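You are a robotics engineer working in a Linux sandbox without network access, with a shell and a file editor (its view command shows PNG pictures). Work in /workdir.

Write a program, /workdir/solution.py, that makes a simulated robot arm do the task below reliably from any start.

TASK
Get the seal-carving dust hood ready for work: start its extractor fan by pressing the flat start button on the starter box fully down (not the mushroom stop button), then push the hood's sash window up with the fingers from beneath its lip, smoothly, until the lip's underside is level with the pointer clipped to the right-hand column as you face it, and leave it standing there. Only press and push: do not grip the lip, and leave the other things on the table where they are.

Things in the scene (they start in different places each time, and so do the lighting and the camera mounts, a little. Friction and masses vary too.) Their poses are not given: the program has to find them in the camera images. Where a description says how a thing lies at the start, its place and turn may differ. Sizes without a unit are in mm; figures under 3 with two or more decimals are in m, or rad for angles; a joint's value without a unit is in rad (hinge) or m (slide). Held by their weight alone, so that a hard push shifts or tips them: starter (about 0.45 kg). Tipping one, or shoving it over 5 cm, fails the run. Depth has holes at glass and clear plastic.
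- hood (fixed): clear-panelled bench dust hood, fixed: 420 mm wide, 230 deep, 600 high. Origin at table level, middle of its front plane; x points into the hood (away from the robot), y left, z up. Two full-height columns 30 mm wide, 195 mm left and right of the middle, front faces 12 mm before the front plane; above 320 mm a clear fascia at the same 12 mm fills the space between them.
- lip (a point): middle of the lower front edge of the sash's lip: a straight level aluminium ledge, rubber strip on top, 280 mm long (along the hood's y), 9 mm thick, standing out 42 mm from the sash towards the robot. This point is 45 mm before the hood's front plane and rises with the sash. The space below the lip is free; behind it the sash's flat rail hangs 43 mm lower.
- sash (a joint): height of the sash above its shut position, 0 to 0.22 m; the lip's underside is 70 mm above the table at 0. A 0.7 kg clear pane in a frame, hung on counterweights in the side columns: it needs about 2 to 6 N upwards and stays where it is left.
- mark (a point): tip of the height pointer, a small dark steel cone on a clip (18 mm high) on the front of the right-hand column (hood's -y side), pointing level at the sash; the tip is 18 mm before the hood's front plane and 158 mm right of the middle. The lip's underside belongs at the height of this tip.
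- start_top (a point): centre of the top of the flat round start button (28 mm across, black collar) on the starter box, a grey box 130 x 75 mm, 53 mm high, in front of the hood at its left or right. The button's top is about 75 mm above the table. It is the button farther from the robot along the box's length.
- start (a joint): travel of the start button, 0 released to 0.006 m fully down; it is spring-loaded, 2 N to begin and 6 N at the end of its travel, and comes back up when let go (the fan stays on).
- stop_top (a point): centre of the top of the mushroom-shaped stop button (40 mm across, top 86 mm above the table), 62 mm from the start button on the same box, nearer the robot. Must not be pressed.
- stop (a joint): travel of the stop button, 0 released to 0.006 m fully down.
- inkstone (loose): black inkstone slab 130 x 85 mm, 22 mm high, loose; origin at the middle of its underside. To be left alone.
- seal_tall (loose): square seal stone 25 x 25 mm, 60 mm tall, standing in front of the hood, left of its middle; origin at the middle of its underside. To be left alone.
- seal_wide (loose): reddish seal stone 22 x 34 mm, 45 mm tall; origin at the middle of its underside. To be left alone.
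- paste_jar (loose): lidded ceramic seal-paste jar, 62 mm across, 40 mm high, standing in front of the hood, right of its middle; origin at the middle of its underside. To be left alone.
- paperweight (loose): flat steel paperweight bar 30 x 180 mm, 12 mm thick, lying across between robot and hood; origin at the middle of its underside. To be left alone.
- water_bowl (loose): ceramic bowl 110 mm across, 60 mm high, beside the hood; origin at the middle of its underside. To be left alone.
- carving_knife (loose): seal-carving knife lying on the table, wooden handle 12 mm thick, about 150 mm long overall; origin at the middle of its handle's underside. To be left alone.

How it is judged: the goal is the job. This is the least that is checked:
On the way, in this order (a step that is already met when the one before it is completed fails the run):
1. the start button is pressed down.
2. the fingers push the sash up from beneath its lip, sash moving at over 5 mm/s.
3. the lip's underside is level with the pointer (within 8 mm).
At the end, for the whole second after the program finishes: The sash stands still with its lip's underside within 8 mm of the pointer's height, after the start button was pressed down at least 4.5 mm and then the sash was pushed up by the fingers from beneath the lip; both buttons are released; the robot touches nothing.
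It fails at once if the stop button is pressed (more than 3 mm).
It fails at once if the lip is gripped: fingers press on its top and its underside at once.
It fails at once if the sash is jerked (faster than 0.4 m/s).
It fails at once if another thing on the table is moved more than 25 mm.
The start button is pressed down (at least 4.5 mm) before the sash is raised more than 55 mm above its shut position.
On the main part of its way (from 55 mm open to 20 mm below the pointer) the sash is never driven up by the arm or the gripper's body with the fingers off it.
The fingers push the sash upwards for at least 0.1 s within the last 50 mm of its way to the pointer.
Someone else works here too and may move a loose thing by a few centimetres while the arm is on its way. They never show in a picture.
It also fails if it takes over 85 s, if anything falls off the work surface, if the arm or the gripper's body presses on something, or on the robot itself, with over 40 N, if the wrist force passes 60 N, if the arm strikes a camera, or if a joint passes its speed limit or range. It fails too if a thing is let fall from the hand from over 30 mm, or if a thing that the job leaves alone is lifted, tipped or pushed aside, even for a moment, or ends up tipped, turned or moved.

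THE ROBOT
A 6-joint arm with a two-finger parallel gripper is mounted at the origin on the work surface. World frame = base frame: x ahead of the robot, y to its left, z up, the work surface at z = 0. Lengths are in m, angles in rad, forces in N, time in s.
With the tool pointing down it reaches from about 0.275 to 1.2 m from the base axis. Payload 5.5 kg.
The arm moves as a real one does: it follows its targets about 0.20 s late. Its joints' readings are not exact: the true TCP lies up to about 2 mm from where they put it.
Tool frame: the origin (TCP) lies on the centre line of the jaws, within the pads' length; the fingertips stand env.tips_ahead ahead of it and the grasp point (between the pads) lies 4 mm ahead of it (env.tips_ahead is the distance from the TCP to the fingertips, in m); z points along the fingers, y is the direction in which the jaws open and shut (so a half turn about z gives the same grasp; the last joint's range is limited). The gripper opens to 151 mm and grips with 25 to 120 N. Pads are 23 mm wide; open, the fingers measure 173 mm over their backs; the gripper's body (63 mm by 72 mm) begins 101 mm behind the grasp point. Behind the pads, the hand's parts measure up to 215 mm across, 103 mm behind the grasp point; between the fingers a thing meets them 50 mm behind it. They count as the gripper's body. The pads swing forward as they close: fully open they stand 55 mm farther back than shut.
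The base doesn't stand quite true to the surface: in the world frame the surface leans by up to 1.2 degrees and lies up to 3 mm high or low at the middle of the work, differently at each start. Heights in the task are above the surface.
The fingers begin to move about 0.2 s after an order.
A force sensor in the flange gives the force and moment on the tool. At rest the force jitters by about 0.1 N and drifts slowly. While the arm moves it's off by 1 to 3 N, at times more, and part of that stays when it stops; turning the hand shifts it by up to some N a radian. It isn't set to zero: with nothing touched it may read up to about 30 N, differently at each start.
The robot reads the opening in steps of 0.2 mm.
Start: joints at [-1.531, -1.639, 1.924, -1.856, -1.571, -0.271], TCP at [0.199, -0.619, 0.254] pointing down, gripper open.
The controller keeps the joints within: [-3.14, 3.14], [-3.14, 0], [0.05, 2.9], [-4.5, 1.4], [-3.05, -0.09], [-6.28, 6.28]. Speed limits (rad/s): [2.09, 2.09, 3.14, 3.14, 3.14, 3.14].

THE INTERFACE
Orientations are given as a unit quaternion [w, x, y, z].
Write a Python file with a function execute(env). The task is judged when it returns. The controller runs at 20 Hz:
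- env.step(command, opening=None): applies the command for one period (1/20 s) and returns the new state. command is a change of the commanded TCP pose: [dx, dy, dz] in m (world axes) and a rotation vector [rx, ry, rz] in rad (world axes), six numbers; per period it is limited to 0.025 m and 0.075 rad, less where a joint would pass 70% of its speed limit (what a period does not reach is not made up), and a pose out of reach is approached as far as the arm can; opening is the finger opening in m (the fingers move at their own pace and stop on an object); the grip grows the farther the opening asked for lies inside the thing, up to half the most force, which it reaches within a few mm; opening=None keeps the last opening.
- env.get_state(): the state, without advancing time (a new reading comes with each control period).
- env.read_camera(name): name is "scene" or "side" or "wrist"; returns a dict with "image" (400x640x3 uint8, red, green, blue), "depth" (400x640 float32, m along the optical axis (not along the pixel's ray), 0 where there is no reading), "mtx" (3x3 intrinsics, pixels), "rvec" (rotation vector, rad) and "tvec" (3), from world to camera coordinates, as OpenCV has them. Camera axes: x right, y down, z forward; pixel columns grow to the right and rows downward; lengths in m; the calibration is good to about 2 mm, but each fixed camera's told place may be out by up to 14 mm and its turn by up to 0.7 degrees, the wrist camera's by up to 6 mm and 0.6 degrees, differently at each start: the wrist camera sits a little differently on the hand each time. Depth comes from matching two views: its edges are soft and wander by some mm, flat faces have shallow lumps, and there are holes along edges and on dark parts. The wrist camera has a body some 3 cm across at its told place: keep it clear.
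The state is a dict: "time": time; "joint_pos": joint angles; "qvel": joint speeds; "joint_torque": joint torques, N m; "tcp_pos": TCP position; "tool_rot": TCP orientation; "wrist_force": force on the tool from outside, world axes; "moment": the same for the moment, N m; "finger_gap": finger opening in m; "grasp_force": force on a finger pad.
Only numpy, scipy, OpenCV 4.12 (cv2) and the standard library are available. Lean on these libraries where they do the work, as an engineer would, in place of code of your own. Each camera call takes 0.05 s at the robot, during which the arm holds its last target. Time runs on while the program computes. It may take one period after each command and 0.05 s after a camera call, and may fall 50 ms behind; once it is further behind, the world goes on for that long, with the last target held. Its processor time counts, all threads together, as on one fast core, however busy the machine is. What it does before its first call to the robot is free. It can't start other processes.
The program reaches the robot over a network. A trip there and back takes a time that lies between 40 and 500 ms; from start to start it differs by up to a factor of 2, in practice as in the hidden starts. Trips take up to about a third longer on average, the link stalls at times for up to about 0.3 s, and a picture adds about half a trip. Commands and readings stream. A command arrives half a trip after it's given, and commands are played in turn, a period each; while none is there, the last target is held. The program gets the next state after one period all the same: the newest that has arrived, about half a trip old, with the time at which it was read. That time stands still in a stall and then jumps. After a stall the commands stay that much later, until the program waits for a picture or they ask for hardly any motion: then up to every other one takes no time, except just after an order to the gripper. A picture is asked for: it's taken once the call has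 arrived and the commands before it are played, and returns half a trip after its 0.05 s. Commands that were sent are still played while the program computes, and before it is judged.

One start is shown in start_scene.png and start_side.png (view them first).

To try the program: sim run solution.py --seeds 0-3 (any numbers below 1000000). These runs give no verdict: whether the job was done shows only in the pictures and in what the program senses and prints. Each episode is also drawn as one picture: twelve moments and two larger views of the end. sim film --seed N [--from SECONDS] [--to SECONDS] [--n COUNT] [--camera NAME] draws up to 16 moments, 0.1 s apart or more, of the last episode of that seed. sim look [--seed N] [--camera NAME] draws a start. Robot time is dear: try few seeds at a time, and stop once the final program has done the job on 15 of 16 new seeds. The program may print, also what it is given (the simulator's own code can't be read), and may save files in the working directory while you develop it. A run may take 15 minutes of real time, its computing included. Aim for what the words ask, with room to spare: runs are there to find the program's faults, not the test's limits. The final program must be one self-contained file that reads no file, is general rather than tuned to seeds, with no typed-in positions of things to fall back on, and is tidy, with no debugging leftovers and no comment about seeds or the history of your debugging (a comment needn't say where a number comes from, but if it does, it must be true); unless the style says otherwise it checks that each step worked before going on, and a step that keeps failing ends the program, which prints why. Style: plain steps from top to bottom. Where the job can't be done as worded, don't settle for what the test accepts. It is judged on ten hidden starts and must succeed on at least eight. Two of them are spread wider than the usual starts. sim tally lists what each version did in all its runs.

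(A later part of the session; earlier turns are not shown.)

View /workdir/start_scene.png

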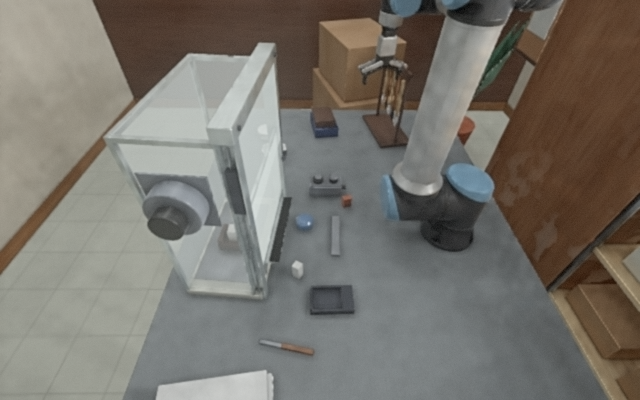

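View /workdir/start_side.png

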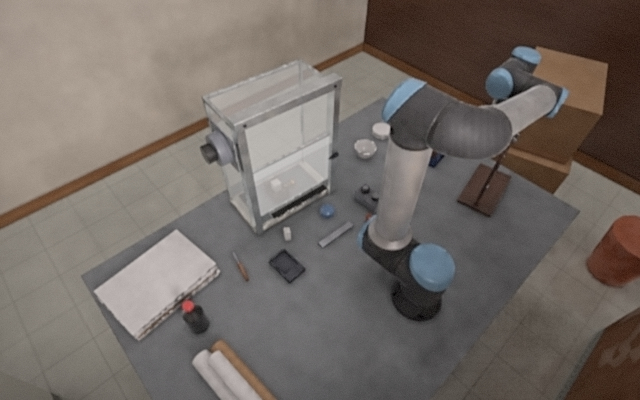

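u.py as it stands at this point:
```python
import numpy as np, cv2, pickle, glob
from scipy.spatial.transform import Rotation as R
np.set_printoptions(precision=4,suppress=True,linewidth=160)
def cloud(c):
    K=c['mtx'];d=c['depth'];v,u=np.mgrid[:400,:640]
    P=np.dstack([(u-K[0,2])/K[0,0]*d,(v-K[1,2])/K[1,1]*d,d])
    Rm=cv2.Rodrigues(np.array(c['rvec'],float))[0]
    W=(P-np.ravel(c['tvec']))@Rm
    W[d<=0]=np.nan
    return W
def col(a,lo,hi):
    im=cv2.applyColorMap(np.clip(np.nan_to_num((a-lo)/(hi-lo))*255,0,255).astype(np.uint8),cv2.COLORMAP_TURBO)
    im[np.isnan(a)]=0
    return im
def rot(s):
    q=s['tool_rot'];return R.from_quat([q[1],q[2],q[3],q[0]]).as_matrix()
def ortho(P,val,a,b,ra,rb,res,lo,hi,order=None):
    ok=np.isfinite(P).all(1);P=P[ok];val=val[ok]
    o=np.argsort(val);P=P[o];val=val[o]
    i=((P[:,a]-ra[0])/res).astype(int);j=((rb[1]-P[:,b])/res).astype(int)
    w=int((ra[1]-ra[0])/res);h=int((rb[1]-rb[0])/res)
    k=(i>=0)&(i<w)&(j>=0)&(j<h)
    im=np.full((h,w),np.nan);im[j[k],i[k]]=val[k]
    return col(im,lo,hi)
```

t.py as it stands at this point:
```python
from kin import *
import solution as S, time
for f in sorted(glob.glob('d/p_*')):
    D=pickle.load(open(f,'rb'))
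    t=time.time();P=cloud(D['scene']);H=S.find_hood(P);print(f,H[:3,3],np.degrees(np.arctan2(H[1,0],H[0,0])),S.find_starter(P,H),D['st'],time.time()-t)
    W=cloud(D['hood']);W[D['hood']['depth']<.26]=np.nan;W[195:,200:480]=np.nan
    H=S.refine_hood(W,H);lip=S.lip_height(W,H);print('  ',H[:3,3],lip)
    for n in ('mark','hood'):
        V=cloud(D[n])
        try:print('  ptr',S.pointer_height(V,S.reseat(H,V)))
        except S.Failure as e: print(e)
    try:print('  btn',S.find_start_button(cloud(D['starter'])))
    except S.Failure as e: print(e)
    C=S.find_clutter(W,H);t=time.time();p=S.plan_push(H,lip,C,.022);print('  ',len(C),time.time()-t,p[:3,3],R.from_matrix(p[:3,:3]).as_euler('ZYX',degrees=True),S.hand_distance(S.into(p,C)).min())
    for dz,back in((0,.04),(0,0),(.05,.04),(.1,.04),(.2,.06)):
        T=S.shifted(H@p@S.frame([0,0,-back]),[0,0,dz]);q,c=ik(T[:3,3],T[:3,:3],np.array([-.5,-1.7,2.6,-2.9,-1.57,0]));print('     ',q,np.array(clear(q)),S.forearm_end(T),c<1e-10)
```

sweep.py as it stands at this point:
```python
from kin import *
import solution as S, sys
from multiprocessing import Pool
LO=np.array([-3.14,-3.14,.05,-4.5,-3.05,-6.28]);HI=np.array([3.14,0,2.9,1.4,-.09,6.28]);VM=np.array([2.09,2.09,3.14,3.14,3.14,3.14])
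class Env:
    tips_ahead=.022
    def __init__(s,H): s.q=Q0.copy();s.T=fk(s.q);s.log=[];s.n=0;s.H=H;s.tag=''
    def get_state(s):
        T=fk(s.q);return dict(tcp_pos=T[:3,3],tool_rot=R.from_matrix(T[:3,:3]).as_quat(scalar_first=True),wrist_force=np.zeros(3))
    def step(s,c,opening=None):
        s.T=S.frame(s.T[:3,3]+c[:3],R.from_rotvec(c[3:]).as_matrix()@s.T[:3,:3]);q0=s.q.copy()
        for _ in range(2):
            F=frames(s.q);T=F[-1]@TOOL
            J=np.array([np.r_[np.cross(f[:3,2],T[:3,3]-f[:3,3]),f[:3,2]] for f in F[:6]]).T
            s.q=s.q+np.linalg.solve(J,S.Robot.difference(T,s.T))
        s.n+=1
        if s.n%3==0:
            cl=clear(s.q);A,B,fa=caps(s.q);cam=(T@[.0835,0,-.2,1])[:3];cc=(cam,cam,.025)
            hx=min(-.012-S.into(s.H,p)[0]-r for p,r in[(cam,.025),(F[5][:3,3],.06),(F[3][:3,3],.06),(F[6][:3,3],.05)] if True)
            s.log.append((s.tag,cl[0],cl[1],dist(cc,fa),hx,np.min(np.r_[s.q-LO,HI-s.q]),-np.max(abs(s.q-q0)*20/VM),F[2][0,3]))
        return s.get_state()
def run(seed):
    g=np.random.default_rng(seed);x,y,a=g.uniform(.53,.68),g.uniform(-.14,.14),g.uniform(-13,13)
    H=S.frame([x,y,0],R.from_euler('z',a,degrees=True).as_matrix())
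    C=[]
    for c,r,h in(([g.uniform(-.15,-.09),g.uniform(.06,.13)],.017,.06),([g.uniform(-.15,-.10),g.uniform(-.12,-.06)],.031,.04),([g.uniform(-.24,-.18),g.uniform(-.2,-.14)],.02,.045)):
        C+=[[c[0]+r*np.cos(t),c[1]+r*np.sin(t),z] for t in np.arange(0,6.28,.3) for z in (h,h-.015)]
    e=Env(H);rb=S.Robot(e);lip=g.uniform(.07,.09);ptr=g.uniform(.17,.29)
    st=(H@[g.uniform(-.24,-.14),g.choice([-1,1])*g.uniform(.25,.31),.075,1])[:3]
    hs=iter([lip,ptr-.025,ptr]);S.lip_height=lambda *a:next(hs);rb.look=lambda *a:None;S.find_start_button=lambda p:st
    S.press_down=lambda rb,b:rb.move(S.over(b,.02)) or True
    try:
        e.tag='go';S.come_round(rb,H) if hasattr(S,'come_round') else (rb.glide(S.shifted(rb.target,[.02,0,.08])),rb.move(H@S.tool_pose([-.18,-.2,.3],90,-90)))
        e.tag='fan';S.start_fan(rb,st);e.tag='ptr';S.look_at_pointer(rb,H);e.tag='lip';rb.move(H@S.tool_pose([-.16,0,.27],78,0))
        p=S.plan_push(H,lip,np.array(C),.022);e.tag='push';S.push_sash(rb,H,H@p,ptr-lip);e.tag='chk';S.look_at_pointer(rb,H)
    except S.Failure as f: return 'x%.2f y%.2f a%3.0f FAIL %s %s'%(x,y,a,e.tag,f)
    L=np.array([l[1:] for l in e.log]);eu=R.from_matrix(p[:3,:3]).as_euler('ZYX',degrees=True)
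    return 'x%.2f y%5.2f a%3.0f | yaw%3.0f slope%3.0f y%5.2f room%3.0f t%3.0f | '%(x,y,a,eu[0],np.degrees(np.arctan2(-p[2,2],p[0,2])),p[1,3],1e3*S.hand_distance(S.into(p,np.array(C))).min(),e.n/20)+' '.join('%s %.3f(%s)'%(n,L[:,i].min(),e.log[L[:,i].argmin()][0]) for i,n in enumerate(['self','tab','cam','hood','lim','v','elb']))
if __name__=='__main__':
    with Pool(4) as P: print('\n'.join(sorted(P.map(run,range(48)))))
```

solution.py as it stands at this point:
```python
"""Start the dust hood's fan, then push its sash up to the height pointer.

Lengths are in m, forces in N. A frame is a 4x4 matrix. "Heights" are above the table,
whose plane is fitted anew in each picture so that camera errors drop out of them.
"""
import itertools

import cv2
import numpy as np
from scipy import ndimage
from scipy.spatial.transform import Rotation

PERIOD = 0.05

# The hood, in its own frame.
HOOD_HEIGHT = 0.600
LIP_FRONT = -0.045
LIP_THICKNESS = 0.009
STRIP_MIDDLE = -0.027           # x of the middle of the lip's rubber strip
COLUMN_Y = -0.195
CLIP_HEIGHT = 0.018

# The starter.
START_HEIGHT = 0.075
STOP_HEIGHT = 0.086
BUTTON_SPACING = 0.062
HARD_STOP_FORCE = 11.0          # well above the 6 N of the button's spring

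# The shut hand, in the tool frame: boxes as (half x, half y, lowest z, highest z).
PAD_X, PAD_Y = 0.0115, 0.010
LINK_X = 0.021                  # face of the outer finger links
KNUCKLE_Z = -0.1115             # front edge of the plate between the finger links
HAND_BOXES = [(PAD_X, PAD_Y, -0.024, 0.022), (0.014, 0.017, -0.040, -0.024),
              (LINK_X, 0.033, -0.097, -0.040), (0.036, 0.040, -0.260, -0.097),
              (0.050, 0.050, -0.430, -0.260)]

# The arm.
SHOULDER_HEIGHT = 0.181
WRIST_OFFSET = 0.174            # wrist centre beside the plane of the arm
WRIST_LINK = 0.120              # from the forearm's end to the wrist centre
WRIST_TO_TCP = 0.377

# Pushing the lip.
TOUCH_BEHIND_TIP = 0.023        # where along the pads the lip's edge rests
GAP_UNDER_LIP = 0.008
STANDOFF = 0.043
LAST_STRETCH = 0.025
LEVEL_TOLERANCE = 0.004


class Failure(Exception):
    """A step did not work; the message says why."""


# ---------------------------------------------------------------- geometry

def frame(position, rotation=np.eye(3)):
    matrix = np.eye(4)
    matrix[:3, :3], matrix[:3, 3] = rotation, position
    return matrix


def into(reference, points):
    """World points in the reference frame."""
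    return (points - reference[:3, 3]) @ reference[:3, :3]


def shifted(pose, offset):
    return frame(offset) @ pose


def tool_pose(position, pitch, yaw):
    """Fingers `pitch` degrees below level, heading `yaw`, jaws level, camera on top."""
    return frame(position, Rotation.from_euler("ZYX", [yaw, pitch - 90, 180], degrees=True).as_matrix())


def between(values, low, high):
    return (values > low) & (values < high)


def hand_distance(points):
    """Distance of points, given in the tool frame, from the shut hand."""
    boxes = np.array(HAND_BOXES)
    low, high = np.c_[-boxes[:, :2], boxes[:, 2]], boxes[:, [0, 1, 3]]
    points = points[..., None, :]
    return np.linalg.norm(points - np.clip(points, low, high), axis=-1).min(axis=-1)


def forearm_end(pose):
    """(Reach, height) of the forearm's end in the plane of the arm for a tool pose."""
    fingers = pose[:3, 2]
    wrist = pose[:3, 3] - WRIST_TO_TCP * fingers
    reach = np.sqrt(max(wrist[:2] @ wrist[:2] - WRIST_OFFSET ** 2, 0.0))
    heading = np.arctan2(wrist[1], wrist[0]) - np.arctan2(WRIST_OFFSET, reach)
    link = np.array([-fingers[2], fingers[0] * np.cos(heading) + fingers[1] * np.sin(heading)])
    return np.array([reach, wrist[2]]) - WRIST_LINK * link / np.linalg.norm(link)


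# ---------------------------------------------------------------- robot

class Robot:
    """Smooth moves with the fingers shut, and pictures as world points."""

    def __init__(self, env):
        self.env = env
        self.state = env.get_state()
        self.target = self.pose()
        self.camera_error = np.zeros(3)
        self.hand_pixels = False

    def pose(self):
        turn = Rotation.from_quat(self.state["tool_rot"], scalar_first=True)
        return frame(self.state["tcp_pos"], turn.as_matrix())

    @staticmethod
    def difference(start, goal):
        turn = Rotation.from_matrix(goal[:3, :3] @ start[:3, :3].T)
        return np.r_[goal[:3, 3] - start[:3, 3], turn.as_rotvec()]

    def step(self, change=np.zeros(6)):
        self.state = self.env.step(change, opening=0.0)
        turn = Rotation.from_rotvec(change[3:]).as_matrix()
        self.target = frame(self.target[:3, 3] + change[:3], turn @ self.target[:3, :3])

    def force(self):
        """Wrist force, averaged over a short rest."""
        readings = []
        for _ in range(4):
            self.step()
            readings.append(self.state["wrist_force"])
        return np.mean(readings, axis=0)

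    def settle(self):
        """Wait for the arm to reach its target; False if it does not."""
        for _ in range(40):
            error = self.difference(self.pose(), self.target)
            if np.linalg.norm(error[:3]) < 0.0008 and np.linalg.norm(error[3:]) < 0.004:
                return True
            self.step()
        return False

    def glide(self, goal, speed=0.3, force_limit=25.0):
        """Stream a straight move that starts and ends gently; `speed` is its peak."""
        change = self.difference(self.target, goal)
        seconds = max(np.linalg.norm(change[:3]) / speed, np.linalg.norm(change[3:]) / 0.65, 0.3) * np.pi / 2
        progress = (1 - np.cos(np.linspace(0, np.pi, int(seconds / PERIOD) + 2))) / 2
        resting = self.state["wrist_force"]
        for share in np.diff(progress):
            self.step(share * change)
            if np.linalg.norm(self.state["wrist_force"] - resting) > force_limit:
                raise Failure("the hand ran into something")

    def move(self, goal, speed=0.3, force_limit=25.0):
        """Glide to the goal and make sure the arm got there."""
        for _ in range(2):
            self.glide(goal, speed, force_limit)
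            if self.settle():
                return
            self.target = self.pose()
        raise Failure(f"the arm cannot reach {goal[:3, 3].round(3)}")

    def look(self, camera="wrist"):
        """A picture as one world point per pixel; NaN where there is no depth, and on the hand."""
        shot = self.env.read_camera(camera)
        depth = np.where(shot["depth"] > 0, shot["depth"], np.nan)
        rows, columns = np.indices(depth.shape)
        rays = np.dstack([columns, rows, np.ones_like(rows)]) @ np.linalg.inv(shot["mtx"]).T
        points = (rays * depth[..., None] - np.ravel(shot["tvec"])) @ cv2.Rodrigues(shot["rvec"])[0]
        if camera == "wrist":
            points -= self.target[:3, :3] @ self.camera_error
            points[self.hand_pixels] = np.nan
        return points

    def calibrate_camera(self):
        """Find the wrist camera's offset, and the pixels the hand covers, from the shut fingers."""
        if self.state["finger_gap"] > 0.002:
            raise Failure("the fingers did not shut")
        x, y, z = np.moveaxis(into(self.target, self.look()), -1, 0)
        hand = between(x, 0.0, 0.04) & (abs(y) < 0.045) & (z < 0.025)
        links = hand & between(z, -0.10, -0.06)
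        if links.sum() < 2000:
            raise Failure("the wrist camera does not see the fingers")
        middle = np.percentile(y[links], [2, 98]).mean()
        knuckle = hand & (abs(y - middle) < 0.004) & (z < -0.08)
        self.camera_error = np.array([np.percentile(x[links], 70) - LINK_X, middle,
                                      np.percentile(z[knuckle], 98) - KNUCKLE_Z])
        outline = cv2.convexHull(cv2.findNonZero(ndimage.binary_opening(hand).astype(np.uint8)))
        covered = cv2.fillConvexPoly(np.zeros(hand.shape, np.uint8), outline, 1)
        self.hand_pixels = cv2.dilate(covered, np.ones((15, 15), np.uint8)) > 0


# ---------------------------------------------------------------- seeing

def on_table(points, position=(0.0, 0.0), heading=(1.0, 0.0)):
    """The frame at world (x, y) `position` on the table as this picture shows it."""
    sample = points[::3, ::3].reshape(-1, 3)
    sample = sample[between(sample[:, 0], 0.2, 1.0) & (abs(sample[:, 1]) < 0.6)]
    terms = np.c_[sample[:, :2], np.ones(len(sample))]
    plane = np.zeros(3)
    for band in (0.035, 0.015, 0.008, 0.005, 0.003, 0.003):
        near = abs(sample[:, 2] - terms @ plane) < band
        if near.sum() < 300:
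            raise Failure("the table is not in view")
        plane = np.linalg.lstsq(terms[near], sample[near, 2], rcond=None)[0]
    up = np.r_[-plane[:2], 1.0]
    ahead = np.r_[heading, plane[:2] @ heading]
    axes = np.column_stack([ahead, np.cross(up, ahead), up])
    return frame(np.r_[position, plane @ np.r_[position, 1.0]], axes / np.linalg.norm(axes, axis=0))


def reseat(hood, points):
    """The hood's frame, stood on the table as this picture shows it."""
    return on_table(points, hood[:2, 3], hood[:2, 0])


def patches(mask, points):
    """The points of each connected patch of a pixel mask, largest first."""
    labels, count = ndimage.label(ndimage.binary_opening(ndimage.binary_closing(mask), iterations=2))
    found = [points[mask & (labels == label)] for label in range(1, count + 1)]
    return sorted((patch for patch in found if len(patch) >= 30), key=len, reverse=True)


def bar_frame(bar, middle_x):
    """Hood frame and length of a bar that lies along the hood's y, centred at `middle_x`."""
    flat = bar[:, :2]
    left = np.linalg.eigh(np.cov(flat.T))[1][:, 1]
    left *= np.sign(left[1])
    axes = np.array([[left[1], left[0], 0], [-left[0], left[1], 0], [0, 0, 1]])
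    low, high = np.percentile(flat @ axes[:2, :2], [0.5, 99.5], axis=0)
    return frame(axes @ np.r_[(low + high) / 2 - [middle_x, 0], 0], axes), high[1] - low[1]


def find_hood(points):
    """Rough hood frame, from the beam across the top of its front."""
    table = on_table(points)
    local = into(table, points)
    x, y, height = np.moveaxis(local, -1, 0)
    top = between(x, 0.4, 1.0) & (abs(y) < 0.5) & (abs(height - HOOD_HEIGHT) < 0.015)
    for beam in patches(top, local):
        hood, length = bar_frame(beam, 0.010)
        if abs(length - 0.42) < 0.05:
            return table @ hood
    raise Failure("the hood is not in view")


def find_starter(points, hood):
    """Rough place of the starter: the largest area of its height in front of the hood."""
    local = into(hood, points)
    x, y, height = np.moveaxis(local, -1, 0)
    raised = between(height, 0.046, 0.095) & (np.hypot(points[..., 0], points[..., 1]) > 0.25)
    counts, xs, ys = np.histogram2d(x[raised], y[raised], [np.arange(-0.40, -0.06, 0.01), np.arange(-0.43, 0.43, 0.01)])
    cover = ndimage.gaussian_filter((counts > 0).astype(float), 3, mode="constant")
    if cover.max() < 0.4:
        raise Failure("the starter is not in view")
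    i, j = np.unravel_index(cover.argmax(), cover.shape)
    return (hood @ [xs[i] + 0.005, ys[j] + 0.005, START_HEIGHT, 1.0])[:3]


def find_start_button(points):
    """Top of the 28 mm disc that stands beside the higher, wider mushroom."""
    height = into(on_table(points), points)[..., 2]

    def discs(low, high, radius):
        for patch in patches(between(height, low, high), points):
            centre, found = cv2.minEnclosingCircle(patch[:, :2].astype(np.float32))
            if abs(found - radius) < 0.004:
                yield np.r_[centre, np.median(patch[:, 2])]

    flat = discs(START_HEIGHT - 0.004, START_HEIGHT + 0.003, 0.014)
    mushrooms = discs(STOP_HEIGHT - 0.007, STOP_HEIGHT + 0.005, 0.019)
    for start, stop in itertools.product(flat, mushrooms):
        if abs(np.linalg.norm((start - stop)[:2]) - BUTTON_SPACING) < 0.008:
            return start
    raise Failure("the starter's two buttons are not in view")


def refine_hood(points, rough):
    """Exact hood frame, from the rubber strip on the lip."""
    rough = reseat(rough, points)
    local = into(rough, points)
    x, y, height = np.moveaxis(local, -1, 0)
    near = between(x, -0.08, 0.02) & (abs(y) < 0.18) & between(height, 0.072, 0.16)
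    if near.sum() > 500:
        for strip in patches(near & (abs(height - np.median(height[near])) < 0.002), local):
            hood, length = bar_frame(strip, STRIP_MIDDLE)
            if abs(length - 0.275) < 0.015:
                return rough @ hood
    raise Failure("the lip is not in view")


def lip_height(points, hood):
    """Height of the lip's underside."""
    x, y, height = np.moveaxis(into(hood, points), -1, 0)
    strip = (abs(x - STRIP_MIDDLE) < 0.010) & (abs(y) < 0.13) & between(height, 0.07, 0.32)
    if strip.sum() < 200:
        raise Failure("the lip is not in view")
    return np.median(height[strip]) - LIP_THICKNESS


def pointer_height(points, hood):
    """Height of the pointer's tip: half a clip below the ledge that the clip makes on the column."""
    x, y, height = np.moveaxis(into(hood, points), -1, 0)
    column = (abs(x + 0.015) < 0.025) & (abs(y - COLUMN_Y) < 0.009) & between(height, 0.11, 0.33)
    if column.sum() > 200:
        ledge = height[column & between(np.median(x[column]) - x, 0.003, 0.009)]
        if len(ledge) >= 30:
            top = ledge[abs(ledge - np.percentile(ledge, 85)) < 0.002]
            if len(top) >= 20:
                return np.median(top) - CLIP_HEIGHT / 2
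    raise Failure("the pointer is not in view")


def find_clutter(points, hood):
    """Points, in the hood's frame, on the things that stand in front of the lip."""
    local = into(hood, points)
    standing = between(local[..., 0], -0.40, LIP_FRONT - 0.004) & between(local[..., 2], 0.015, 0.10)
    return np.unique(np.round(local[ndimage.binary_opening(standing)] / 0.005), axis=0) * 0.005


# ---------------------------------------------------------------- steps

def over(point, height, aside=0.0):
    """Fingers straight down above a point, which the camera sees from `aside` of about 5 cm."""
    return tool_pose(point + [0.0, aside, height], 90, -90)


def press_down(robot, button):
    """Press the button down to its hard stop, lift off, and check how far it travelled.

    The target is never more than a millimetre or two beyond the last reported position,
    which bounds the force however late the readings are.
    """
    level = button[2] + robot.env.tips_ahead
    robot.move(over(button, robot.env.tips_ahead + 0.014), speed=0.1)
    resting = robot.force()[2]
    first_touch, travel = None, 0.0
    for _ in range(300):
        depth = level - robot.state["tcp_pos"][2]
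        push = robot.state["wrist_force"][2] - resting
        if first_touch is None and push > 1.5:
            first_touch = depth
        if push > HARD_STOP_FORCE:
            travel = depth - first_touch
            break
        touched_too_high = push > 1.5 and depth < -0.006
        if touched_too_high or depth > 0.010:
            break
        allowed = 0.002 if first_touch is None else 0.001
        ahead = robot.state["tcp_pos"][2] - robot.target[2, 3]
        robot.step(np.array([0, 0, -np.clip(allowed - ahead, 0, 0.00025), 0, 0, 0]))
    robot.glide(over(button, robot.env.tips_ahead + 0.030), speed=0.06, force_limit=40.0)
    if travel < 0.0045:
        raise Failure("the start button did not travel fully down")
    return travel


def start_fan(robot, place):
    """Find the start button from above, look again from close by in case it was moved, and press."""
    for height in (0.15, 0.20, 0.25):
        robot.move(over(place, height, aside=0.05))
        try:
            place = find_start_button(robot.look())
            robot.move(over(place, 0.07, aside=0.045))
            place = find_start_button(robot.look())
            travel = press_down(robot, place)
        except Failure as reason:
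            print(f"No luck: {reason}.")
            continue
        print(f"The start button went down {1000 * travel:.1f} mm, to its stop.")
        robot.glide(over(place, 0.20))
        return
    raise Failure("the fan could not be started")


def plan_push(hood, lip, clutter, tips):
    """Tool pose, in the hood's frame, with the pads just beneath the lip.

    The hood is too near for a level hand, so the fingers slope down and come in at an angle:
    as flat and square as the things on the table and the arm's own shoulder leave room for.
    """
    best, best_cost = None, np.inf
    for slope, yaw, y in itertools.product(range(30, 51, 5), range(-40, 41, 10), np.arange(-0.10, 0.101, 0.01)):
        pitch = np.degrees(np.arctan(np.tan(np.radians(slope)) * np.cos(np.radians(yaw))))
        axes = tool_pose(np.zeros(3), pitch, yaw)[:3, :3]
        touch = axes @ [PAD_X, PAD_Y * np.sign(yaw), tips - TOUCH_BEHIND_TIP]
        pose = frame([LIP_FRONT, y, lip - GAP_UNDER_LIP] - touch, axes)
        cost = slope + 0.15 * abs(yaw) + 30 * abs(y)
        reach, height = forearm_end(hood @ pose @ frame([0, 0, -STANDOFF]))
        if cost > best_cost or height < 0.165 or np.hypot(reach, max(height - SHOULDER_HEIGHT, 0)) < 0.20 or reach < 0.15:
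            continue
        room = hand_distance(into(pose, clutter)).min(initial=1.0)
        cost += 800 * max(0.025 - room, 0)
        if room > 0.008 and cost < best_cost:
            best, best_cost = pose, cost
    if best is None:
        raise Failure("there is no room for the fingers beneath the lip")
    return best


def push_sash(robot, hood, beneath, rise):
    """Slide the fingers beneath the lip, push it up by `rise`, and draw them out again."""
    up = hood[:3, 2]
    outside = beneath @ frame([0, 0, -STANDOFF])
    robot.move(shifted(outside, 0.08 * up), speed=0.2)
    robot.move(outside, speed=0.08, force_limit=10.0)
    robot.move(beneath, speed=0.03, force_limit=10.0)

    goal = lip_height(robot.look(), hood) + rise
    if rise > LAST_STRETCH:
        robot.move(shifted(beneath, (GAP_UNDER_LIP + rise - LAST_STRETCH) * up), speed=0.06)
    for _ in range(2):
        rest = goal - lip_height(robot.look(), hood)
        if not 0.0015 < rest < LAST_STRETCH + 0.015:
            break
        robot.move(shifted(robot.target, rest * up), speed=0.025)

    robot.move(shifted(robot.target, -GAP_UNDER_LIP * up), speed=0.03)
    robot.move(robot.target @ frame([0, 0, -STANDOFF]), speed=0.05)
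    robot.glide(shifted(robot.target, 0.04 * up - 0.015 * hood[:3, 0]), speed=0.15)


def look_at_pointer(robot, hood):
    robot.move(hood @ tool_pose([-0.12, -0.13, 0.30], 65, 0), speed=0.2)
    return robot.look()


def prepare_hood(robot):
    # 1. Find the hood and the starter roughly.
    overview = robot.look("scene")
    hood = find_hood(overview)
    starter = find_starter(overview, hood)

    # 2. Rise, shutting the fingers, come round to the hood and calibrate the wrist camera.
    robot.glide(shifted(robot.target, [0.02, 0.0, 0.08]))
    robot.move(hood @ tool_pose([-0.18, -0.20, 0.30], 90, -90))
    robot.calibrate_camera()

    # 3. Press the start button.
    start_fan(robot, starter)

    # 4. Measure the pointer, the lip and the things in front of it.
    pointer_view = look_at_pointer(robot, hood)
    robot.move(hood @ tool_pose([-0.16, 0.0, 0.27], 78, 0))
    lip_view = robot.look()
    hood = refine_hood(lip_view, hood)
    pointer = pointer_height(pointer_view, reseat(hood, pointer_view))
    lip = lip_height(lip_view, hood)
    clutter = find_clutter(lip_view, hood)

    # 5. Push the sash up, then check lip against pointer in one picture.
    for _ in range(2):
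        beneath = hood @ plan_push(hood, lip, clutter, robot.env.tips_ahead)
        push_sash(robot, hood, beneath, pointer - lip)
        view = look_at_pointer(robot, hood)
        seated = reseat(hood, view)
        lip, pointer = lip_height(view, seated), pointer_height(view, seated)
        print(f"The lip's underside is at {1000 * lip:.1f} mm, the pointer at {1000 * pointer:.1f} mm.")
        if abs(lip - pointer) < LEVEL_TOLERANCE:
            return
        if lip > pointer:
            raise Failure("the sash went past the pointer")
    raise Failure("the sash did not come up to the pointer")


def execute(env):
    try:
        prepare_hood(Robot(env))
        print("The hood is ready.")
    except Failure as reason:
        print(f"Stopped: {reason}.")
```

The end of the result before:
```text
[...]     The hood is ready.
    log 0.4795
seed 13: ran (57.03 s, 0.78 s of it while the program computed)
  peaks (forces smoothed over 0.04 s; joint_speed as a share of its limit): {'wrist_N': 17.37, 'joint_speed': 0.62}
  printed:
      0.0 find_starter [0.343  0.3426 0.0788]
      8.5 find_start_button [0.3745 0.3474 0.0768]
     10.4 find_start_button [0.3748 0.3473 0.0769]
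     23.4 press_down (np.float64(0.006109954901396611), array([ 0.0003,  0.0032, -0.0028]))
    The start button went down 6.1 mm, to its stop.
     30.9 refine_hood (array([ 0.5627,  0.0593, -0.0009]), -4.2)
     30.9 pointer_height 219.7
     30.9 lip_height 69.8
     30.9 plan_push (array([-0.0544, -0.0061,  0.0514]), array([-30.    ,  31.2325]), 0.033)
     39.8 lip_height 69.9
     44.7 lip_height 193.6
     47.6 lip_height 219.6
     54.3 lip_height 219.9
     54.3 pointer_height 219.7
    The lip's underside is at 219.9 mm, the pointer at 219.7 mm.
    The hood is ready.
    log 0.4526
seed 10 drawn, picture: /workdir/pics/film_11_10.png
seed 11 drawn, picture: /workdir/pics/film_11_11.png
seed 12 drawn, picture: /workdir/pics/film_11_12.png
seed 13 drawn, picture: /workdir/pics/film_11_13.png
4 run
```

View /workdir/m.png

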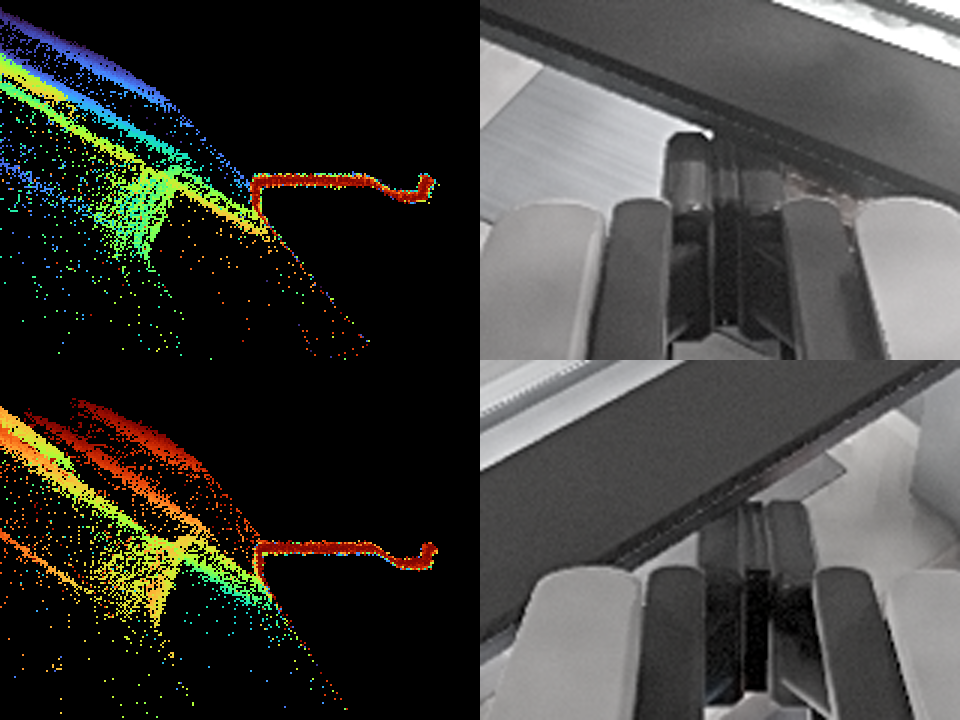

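```bash
cd /workdir; cat > chk.py <<'E'
from u import *
import solution as S,sys
A=[];B=[]
for f in sorted(glob.glob('d/r_*')):
    L=pickle.load(open(f,'rb'));C={c[0]:c for c in L['calls']}
    p=L['pics'][-2];W=cloud(p);W[195:,180:480]=np.nan
    lv=L['pics'][C['refine_hood'][2]-1];V=cloud(lv);V[195:,180:480]=np.nan
    H=S.reseat(S.refine_hood(V,C['refine_hood'][3]),W);h=S.pointer_height(W,H)
    x,y,z=np.moveaxis(S.into(H,W),-1,0);xc=np.median(x[(abs(x+.015)<.025)&(abs(y+.195)<.009)&(z>.11)&(z<.33)])
    pts=np.array([(H@[xc-.006,-.158,h+d,1])[:3] for d in(0,-.008,.008)])
    uv=cv2.projectPoints(pts,p['rvec'],p['tvec'],p['mtx'],None)[0][:,0];u,v=uv[0].astype(int)
    im=cv2.resize(p['image'][v-25:v+25,u-25:u+25,::-1],None,fx=6,fy=6,interpolation=2)
    for q,c in zip(uv,[(0,0,255),(0,255,0),(0,255,0)]):cv2.circle(im,((q-[u-25,v-25]+.5)*6).astype(int),3,c,-1)
    A.append(im);print(f,xc)
    a,b=L['pics'][0]['image'],L['pics'][-1]['image']
    B.append(np.dstack([a[100:400,200:500,1],b[100:400,200:500,1],b[100:400,200:500,1]]))
cv2.imwrite('m.png',np.vstack([np.hstack(A),np.hstack(B)]))
E
python3 chk.py
```

View /workdir/m.png

```text
d/r_0.4526.pkl -0.009489875962423731
d/r_0.4528.pkl -0.00836390972685187
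d/r_0.4710.pkl -0.010205064183566807
d/r_0.4783.pkl -0.007828094217612595
d/r_0.4795.pkl -0.010026664467740011
d/r_0.4928.pkl -0.00916999570081984
```

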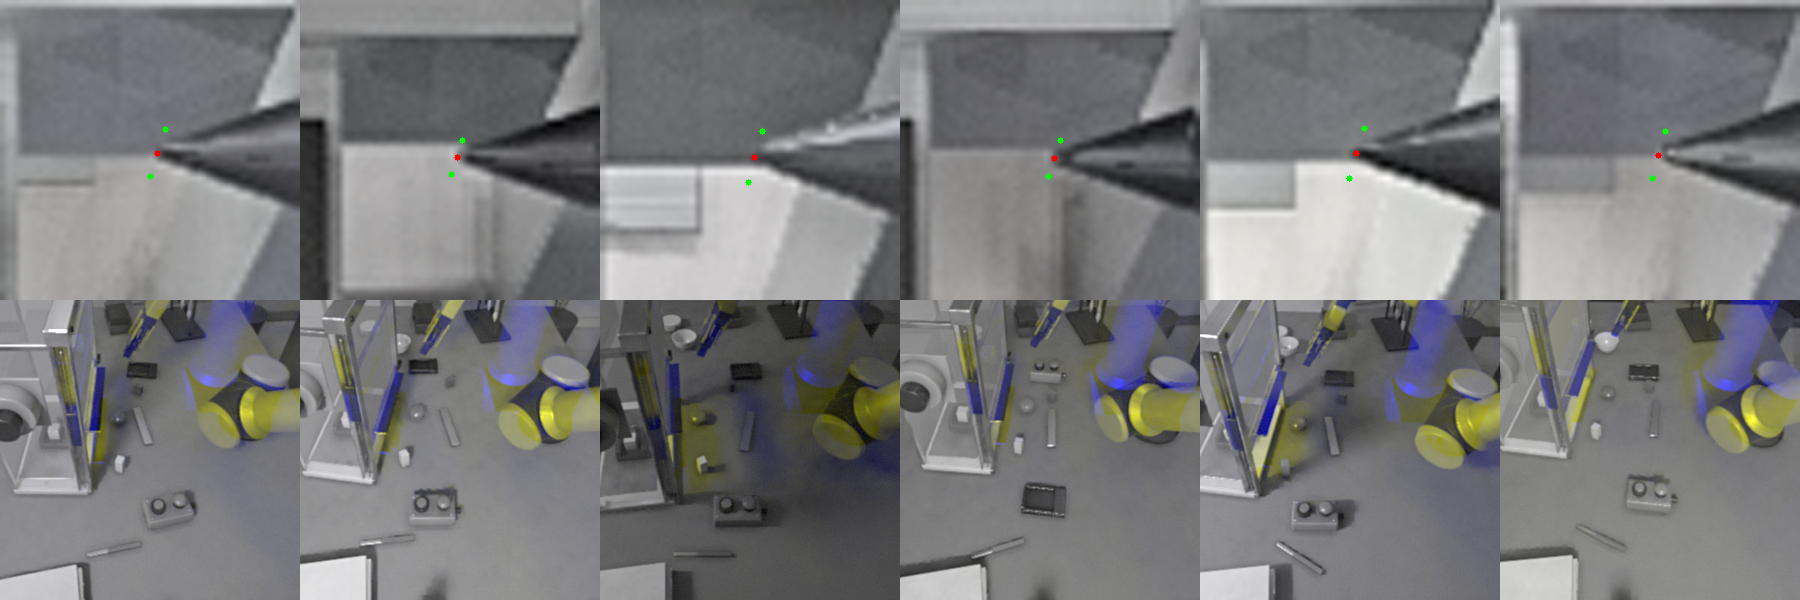

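```bash
cd /workdir; python3 - <<'E'
s=open('solution.py').read()
s=s.replace("STRIP_MIDDLE = -0.027","STRIP_MIDDLE = -0.029").replace("TOUCH_BEHIND_TIP = 0.023","TOUCH_BEHIND_TIP = 0.021").replace("STANDOFF = 0.043","STANDOFF = 0.042")
s=s.replace('''def over(point, height, aside=0.0):
    """Fingers straight down above a point, which the camera sees from `aside` of about 5 cm."""
''','''def keep_trying(job, step, variants):
    """The result of the first variant of a step that works."""
    for variant in variants:
        try:
            return step(variant)
        except Failure as reason:
            print(f"Trying to {job}: {reason}.")
    raise Failure(f"could not {job}")


def overview(robot, camera):
    points = robot.look(camera)
    hood = find_hood(points)
    return hood, find_starter(points, hood)


def over(point, height, aside=0.0):
    """Fingers straight down above a point, or `aside` of it so that they do not hide it."""
''')
a=s.index("def start_fan");b=s.index("def plan_push")
s=s[:a]+'''def start_fan(robot, starter, height):
    """Find the start button from above, look again from close by in case it was moved, and press."""
    robot.move(over(starter, height, aside=0.05))
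    button = find_start_button(robot.look())
    robot.move(over(button, 0.07, aside=0.045))
    button = find_start_button(robot.look())
    travel = press_down(robot, button)
    print(f"The start button went down {1000 * travel:.1f} mm, to its stop.")
    robot.glide(over(button, 0.20))


def look_at_pointer(robot, hood, back):
    robot.move(hood @ tool_pose([-0.12 - back, -0.13, 0.30 + back], 65, 0), speed=0.2)
    return robot.look()


def measure_hood(robot, rough, back):
    """Exact hood frame, heights of lip and pointer, and the things in front of the lip."""
    pointer_view = look_at_pointer(robot, rough, back)
    robot.move(rough @ tool_pose([-0.16, 0.0, 0.27 + back], 78, 0))
    lip_view = robot.look()
    hood = refine_hood(lip_view, rough)
    pointer = pointer_height(pointer_view, reseat(hood, pointer_view))
    return hood, lip_height(lip_view, hood), pointer, find_clutter(lip_view, hood)


def compare_heights(robot, hood, back):
    """Heights of lip and pointer from one picture."""
    view = look_at_pointer(robot, hood, back)
    seated = reseat(hood, view)
    return lip_height(view, seated), pointer_height(view, seated)


'''+s[b:]
a=s.rindex("def look_at_pointer");b=s.index("def execute")
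s=s[:a]+'''def prepare_hood(robot):
    # 1. Find the hood and the starter roughly.
    rough, starter = keep_trying("find the hood and the starter", partial(overview, robot), ["scene", "side"])

    # 2. Rise, shutting the fingers, come round to the hood and calibrate the wrist camera.
    robot.glide(shifted(robot.target, [0.02, 0.0, 0.08]))
    robot.move(rough @ tool_pose([-0.18, -0.20, 0.30], 90, -90))
    robot.calibrate_camera()

    # 3. Press the start button.
    keep_trying("start the fan", partial(start_fan, robot, starter), [0.15, 0.19, 0.23])

    # 4. Measure the pointer, the lip and the things in front of it.
    hood, lip, pointer, clutter = keep_trying("measure the hood", partial(measure_hood, robot, rough), [0.0, 0.02])

    # 5. Push the sash up and check the lip against the pointer.
    for _ in range(2):
        beneath = hood @ plan_push(hood, lip, clutter, robot.env.tips_ahead)
        push_sash(robot, hood, beneath, pointer - lip)
        lip, pointer = keep_trying("check the sash", partial(compare_heights, robot, hood), [0.0, 0.02])
        print(f"The lip's underside is at {1000 * lip:.1f} mm, the pointer at {1000 * pointer:.1f} mm.")
        if abs(lip - pointer) < LEVEL_TOLERANCE:
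            return
        if lip > pointer:
            raise Failure("the sash went past the pointer")
    raise Failure("the sash did not come up to the pointer")


'''+s[b:]
s=s.replace("import itertools\n","import itertools\nfrom functools import partial\n")
s=s.replace("WRIST_TO_TCP = 0.377\n","""WRIST_TO_TCP = 0.377
LOWEST_FOREARM = 0.165          # limits on the forearm's end that keep it off the table's things,
NEAREST_TO_BASE = 0.15          # the base
NEAREST_TO_SHOULDER = 0.20      # and the shoulder
""")
s=s.replace('''def forearm_end(pose):
    """(Reach, height) of the forearm's end in the plane of the arm for a tool pose."""''','''def arm_has_room(pose):
    """Whether the forearm's end keeps its distances while the tool rises from this pose."""''')
s=s.replace('''    return np.array([reach, wrist[2]]) - WRIST_LINK * link / np.linalg.norm(link)
''','''    reach, height = np.array([reach, wrist[2]]) - WRIST_LINK * link / np.linalg.norm(link)
    return (height > LOWEST_FOREARM and reach > NEAREST_TO_BASE
            and np.hypot(reach, max(height - SHOULDER_HEIGHT, 0.0)) > NEAREST_TO_SHOULDER)
''')
a=s.index("        reach, height = forearm_end(");b=s.index("            continue\n        room")
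s=s[:a]+"        if cost > best_cost or not arm_has_room(hood @ pose @ frame([0, 0, -STANDOFF])):\n"+s[b:]
s=s.replace('''    goal = lip_height(robot.look(), hood) + rise
''','''    # Push most of the way, then see how much is left: the same view before and after cancels its errors.
    goal = lip_height(robot.look(), hood) + rise
''')
open('solution.py','w').write(s)
s=open('sweep.py').read()
s=s.replace("S.start_fan(rb,st)","S.start_fan(rb,st,.15)").replace("S.look_at_pointer(rb,H)","S.look_at_pointer(rb,H,0)").replace("or True","or .006")
s=s.replace("g.uniform(.53,.68),g.uniform(-.14,.14),g.uniform(-13,13)","g.uniform(.51,.66),g.uniform(-.16,.16),g.uniform(-15,15)").replace("g.uniform(-.15,-.09),g.uniform(.06,.13)","g.uniform(-.15,-.07),g.uniform(.03,.13)").replace("g.uniform(-.15,-.10),g.uniform(-.12,-.06)","g.uniform(-.15,-.08),g.uniform(-.12,-.04)")
open('sweep.py','w').write(s)
E
OMP_NUM_THREADS=1 python3 sweep.py | grep -v "^The"
cat > t.py <<'E'
from u import *
import solution as S
from scipy import ndimage
g=np.random.default_rng(0)
def holes(W,f):
    n=ndimage.gaussian_filter(g.normal(size=W.shape[:2]),1.5);W=W.copy();W[n<np.quantile(n,f)]=np.nan;return W
def tr(f):
    try:return f()
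    except S.Failure as e:return 'FAIL'
for f in sorted(glob.glob('d/p_*')):
    D=pickle.load(open(f,'rb'));P=cloud(D['side']);H=tr(lambda:S.find_hood(P));print('side',D['o'],D['st'],H if isinstance(H,str) else (H[:2,3],tr(lambda:S.find_starter(P,H))))
for f in sorted(glob.glob('d/r_*')):
    L=pickle.load(open(f,'rb'));P=[cloud(p) for p in L['pics']]
    for W in P[1:]:W[198:,180:480]=np.nan
    for fr in(0,.1,.25):
        V=[holes(W,fr) for W in P];H=S.find_hood(P[0]);H2=S.refine_hood(P[5],H)
        print(f,fr,tr(lambda:S.find_hood(V[0])[:2,3]),tr(lambda:S.find_starter(V[0],H)[:2]),tr(lambda:S.find_start_button(V[2])),tr(lambda:S.find_start_button(V[3])),tr(lambda:S.refine_hood(V[5],H)[:2,3]),tr(lambda:round(S.pointer_height(V[4],S.reseat(H2,V[4])),4)))
E
python3 t.py
```

```text
x0.51 y 0.12 a -8 | yaw-30 slope 30 y-0.02 room 22 t 27 | self 0.044(push) tab 0.105(push) cam 0.099(push) hood 0.083(push) lim 0.136(push) v -0.773(chk) elb -0.519(chk)
x0.52 y 0.00 a  1 | yaw 40 slope 30 y 0.00 room 23 t 30 | self 0.027(push) tab 0.154(push) cam 0.135(fan) hood 0.083(push) lim 0.101(push) v -0.519(lip) elb -0.427(ptr)
x0.52 y-0.08 a  9 | yaw 20 slope 30 y-0.01 room 18 t 25 | self 0.066(push) tab 0.180(push) cam 0.209(fan) hood 0.083(push) lim 0.131(push) v -0.363(chk) elb -0.236(push)
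x0.53 y 0.02 a -4 | yaw 40 slope 30 y-0.10 room 17 t 28 | self 0.054(push) tab 0.158(push) cam 0.134(fan) hood 0.083(lip) lim 0.169(push) v -0.584(lip) elb -0.419(ptr)
x0.53 y-0.00 a  3 | yaw 40 slope 30 y 0.00 room 31 t 26 | self 0.057(push) tab 0.162(push) cam 0.204(fan) hood 0.083(lip) lim 0.150(push) v -0.478(lip) elb -0.353(lip)
x0.53 y-0.08 a -3 | yaw 30 slope 30 y-0.01 room 27 t 27 | self 0.046(push) tab 0.179(push) cam 0.207(go) hood 0.083(lip) lim 0.098(push) v -0.429(push) elb -0.296(push)
x0.53 y-0.16 a -9 | yaw 20 slope 30 y-0.09 room 23 t 25 | self 0.066(push) tab 0.184(push) cam 0.206(go) hood 0.076(fan) lim 0.126(push) v -0.381(chk) elb -0.238(push)
x0.54 y-0.03 a 12 | yaw 30 slope 30 y 0.03 room 26 t 26 | self 0.077(push) tab 0.169(push) cam 0.206(fan) hood 0.083(lip) lim 0.156(push) v -0.348(chk) elb -0.284(lip)
x0.55 y 0.14 a -9 | yaw-20 slope 30 y-0.01 room 24 t 24 | self 0.050(push) tab 0.096(push) cam 0.119(push) hood 0.083(push) lim 0.147(push) v -0.588(chk) elb -0.478(chk)
x0.55 y-0.01 a-11 | yaw 40 slope 30 y-0.07 room 25 t 29 | self 0.037(push) tab 0.159(push) cam 0.137(fan) hood 0.083(lip) lim 0.080(push) v -0.588(push) elb -0.398(ptr)
x0.55 y-0.02 a-12 | yaw-40 slope 35 y-0.02 room 26 t 27 | self 0.048(push) tab 0.097(push) cam 0.110(push) hood 0.083(lip) lim 0.131(push) v -0.688(chk) elb -0.451(chk)
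x0.55 y-0.06 a  9 | yaw 20 slope 30 y 0.01 room 44 t 28 | self 0.046(push) tab 0.192(push) cam 0.142(fan) hood 0.083(push) lim 0.098(push) v -0.394(fan) elb -0.429(ptr)
x0.56 y 0.16 a -5 | yaw-10 slope 30 y 0.03 room 29 t 25 | self 0.050(push) tab 0.080(push) cam 0.139(push) hood 0.083(push) lim 0.099(push) v -0.594(chk) elb -0.471(chk)
x0.56 y-0.01 a 13 | yaw 20 slope 30 y-0.01 room 29 t 27 | self 0.054(push) tab 0.197(push) cam 0.203(fan) hood 0.083(lip) lim 0.111(push) v -0.372(chk) elb -0.296(lip)
x0.56 y-0.03 a  2 | yaw 30 slope 30 y 0.01 room 28 t 28 | self 0.037(push) tab 0.184(push) cam 0.141(fan) hood 0.083(push) lim 0.082(push) v -0.400(push) elb -0.388(ptr)
x0.56 y-0.10 a-12 | yaw 40 slope 30 y 0.00 room 20 t 26 | self 0.048(push) tab 0.162(push) cam 0.196(go) hood 0.083(push) lim 0.095(push) v -0.460(lip) elb -0.312(push)
x0.57 y 0.07 a -7 | yaw-30 slope 35 y-0.01 room 32 t 28 | self 0.055(push) tab 0.099(push) cam 0.127(push) hood 0.083(lip) lim 0.139(push) v -0.611(chk) elb -0.452(chk)
x0.57 y 0.14 a -7 | yaw-10 slope 30 y 0.03 room 27 t 29 | self 0.053(push) tab 0.088(push) cam 0.132(ptr) hood 0.083(push) lim 0.102(push) v -0.575(chk) elb -0.464(chk)
x0.58 y 0.02 a 12 | yaw 30 slope 30 y 0.01 room 27 t 26 | self 0.076(push) tab 0.178(push) cam 0.200(fan) hood 0.083(lip) lim 0.146(push) v -0.359(chk) elb -0.320(lip)
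x0.58 y-0.08 a  7 | yaw 20 slope 30 y 0.01 room 35 t 26 | self 0.042(push) tab 0.190(push) cam 0.143(fan) hood 0.083(lip) lim 0.085(push) v -0.359(fan) elb -0.394(ptr)
x0.58 y-0.08 a-13 | yaw-40 slope 35 y-0.02 room 25 t 26 | self 0.047(push) tab 0.074(push) cam 0.119(push) hood 0.083(lip) lim 0.146(push) v -0.530(chk) elb -0.387(chk)
x0.59 y 0.01 a-11 | yaw-30 slope 35 y-0.01 room 26 t 26 | self 0.057(push) tab 0.106(push) cam 0.133(push) hood 0.083(lip) lim 0.142(push) v -0.584(chk) elb -0.432(chk)
x0.59 y 0.14 a-11 | yaw-10 slope 30 y-0.01 room 15 t 29 | self 0.049(push) tab 0.071(push) cam 0.132(ptr) hood 0.083(push) lim 0.111(push) v -0.470(push) elb -0.444(chk)
x0.59 y-0.05 a -4 | yaw 40 slope 30 y 0.03 room 21 t 28 | self 0.058(push) tab 0.154(push) cam 0.139(fan) hood 0.083(fan) lim 0.107(push) v -0.400(lip) elb -0.336(ptr)
x0.60 y 0.01 a  8 | yaw 30 slope 30 y 0.01 room 25 t 26 | self 0.061(push) tab 0.182(push) cam 0.193(fan) hood 0.077(fan) lim 0.116(push) v -0.359(lip) elb -0.314(push)
x0.60 y 0.13 a  8 | yaw 40 slope 30 y 0.00 room 28 t 29 | self 0.054(push) tab 0.162(push) cam 0.133(fan) hood 0.083(push) lim 0.101(push) v -0.409(lip) elb -0.366(push)
x0.60 y-0.02 a-12 | yaw 40 slope 30 y-0.04 room 26 t 27 | self 0.024(push) tab 0.168(push) cam 0.138(fan) hood 0.083(lip) lim 0.054(push) v -0.483(lip) elb -0.349(push)
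x0.61 y 0.05 a-11 | yaw-20 slope 30 y-0.02 room 28 t 25 | self 0.048(push) tab 0.071(push) cam 0.136(push) hood 0.083(lip) lim 0.114(push) v -0.471(chk) elb -0.410(chk)
x0.61 y 0.10 a -5 | yaw-20 slope 30 y-0.01 room 27 t 26 | self 0.051(push) tab 0.080(push) cam 0.143(push) hood 0.083(lip) lim 0.123(push) v -0.470(chk) elb -0.419(chk)
x0.61 y-0.06 a-11 | yaw-20 slope 30 y 0.05 room 24 t 24 | self 0.050(push) tab 0.077(push) cam 0.149(push) hood 0.083(lip) lim 0.099(push) v -0.585(chk) elb -0.384(chk)
x0.61 y-0.07 a-14 | yaw-20 slope 30 y 0.05 room 26 t 25 | self 0.050(push) tab 0.078(push) cam 0.146(push) hood 0.083(lip) lim 0.101(push) v -0.611(chk) elb -0.400(chk)
x0.61 y-0.15 a-14 | yaw 40 slope 30 y 0.00 room 27 t 27 | self 0.075(push) tab 0.161(push) cam 0.192(go) hood 0.078(ptr) lim 0.150(push) v -0.389(lip) elb -0.261(push)
x0.62 y 0.05 a-13 | yaw-40 slope 30 y 0.10 room 20 t 30 | self 0.039(push) tab 0.126(push) cam 0.066(push) hood 0.083(lip) lim 0.325(push) v -0.518(chk) elb -0.391(chk)
x0.62 y 0.06 a 13 | yaw 30 slope 30 y 0.01 room 27 t 25 | self 0.075(push) tab 0.184(push) cam 0.191(fan) hood 0.083(lip) lim 0.142(push) v -0.338(chk) elb -0.311(push)
x0.62 y 0.08 a -1 | yaw-20 slope 35 y 0.01 room 32 t 29 | self 0.051(push) tab 0.096(push) cam 0.134(fan) hood 0.083(lip) lim 0.096(push) v -0.495(chk) elb -0.407(chk)
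x0.63 y 0.03 a  6 | yaw 30 slope 30 y 0.01 room 27 t 28 | self 0.037(push) tab 0.185(push) cam 0.138(fan) hood 0.083(lip) lim 0.080(push) v -0.365(lip) elb -0.322(ptr)
x0.63 y 0.10 a  0 | yaw-10 slope 30 y 0.09 room 26 t 26 | self 0.054(push) tab 0.084(push) cam 0.172(push) hood 0.083(lip) lim 0.121(push) v -0.481(push) elb -0.401(chk)
x0.63 y-0.02 a 11 | yaw 30 slope 30 y-0.00 room 19 t 28 | self 0.075(push) tab 0.178(push) cam 0.140(fan) hood 0.066(fan) lim 0.232(push) v -0.341(ptr) elb -0.312(ptr)
x0.63 y-0.04 a  6 | yaw 20 slope 30 y-0.00 room 24 t 26 | self 0.032(push) tab 0.194(push) cam 0.201(go) hood 0.083(push) lim 0.076(push) v -0.303(chk) elb -0.262(push)
x0.64 y 0.11 a  9 | yaw 30 slope 30 y-0.02 room 26 t 28 | self 0.038(push) tab 0.189(push) cam 0.135(fan) hood 0.079(fan) lim 0.089(push) v -0.363(lip) elb -0.326(push)
x0.64 y 0.12 a  8 | yaw-20 slope 30 y 0.07 room 26 t 28 | self 0.052(push) tab 0.073(push) cam 0.135(fan) hood 0.079(fan) lim 0.139(push) v -0.525(chk) elb -0.382(chk)
x0.64 y-0.07 a  3 | yaw 30 slope 30 y 0.05 room 25 t 28 | self 0.061(push) tab 0.180(push) cam 0.141(fan) hood 0.083(lip) lim 0.123(push) v -0.346(ptr) elb -0.327(ptr)
x0.64 y-0.11 a  2 | yaw 20 slope 30 y-0.00 room 22 t 25 | self 0.044(push) tab 0.182(push) cam 0.202(go) hood 0.083(push) lim 0.099(push) v -0.290(chk) elb -0.231(push)
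x0.65 y 0.00 a 14 | yaw 20 slope 30 y 0.01 room 26 t 30 | self 0.064(push) tab 0.195(push) cam 0.139(fan) hood 0.083(lip) lim 0.133(push) v -0.326(ptr) elb -0.314(ptr)
x0.65 y 0.09 a-11 | yaw  0 slope 30 y 0.03 room 37 t 26 | self 0.050(push) tab 0.077(push) cam 0.169(go) hood 0.081(ptr) lim 0.102(push) v -0.489(push) elb -0.377(chk)
x0.65 y-0.09 a 10 | yaw 10 slope 30 y-0.00 room 41 t 28 | self 0.044(push) tab 0.184(push) cam 0.146(fan) hood 0.083(lip) lim 0.099(push) v -0.319(ptr) elb -0.311(ptr)
x0.65 y-0.14 a  5 | yaw 10 slope 30 y-0.01 room 39 t 25 | self 0.041(push) tab 0.170(push) cam 0.198(fan) hood 0.065(fan) lim 0.094(push) v -0.244(lip) elb -0.198(push)
x0.65 y-0.14 a -7 | yaw 30 slope 30 y 0.01 room 38 t 28 | self 0.068(push) tab 0.187(push) cam 0.149(fan) hood 0.083(lip) lim 0.141(push) v -0.335(ptr) elb -0.265(ptr)
side [0.5566 0.0003] [ 0.3479 -0.2722] (array([0.584 , 0.0057]), 'FAIL')
side [ 0.5683 -0.0256] [ 0.3701 -0.2924] (array([ 0.5623, -0.0308]), 'FAIL')
side [0.5828 0.1189] [0.3423 0.4178] (array([0.588 , 0.1217]), array([0.3572, 0.4158, 0.0681]))
side [0.6303 0.1104] [0.408 0.347] (array([0.6207, 0.1012]), array([0.4173, 0.3329, 0.065 ]))
d/r_0.4526.pkl 0 [0.556  0.0696] [0.343  0.3426] [0.3713 0.3471 0.0796] [0.3717 0.347  0.0796] [0.5642 0.056 ] 0.2197
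d/r_0.4526.pkl 0.1 [0.5557 0.0675] [0.343  0.3426] [0.3719 0.3469 0.0796] [0.3717 0.347  0.0796] [0.5641 0.0551] 0.2197
d/r_0.4526.pkl 0.25 FAIL [0.3438 0.3526] [0.3704 0.3453 0.0796] [0.3713 0.3469 0.0797] [0.5643 0.0561] 0.2196
d/r_0.4528.pkl 0 [0.5788 0.0501] [0.425  0.3509] [0.4533 0.3561 0.0659] [0.4531 0.3559 0.0663] [0.5797 0.0422] 0.1713
d/r_0.4528.pkl 0.1 [0.5788 0.0516] [0.425  0.3509] [0.4528 0.3565 0.0659] [0.4531 0.3559 0.0663] [0.5796 0.0417] 0.1713
d/r_0.4528.pkl 0.25 FAIL [0.425  0.3509] [0.4528 0.3564 0.0659] [0.4532 0.3561 0.0664] FAIL 0.1713
d/r_0.4710.pkl 0 [0.6307 0.1168] [0.4243 0.3458] [0.455  0.3453 0.0745] [0.4547 0.3439 0.0744] [0.6239 0.1104] 0.239
d/r_0.4710.pkl 0.1 [0.6304 0.1167] [0.4243 0.3458] [0.455  0.3453 0.0745] [0.4547 0.3439 0.0745] [0.624  0.1106] 0.239
d/r_0.4710.pkl 0.25 FAIL [0.4243 0.3458] [0.4562 0.3472 0.0744] [0.4545 0.3442 0.0745] FAIL 0.239
d/r_0.4783.pkl 0 [0.5602 0.0032] [ 0.3798 -0.2736] [ 0.4005 -0.2889  0.0673] [ 0.3996 -0.2887  0.0676] [ 0.562  -0.0164] 0.1814
d/r_0.4783.pkl 0.1 [0.5598 0.0025] [ 0.3699 -0.2723] [ 0.4005 -0.2889  0.0673] [ 0.3996 -0.2887  0.0676] [ 0.562  -0.0165] 0.1815
d/r_0.4783.pkl 0.25 FAIL [ 0.381  -0.2636] [ 0.4002 -0.2892  0.0674] [ 0.3996 -0.2887  0.0676] [ 0.562  -0.0159] 0.1814
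d/r_0.4795.pkl 0 [0.6595 0.0738] [0.4906 0.3395] [0.5192 0.3377 0.0763] [0.5188 0.3373 0.0762] [0.6601 0.0709] 0.2247
d/r_0.4795.pkl 0.1 [0.6599 0.0791] [0.4906 0.3395] [0.5193 0.3374 0.0764] [0.5188 0.3373 0.0761] [0.6601 0.071 ] 0.2248
d/r_0.4795.pkl 0.25 FAIL [0.4906 0.3395] [0.5192 0.3372 0.0764] [0.5188 0.3372 0.0761] FAIL 0.2247
d/r_0.4928.pkl 0 [ 0.6492 -0.0232] [0.4041 0.3223] [0.4367 0.3039 0.0742] [0.4359 0.3034 0.0742] [ 0.6486 -0.0373] 0.2271
d/r_0.4928.pkl 0.1 [ 0.6496 -0.0236] [0.4041 0.3223] [0.4367 0.3039 0.0742] [0.4356 0.3033 0.0742] [ 0.6485 -0.0373] 0.2271
d/r_0.4928.pkl 0.25 FAIL [0.4041 0.3223] [0.4363 0.3038 0.0742] [0.4353 0.3033 0.0743] FAIL 0.2272
```

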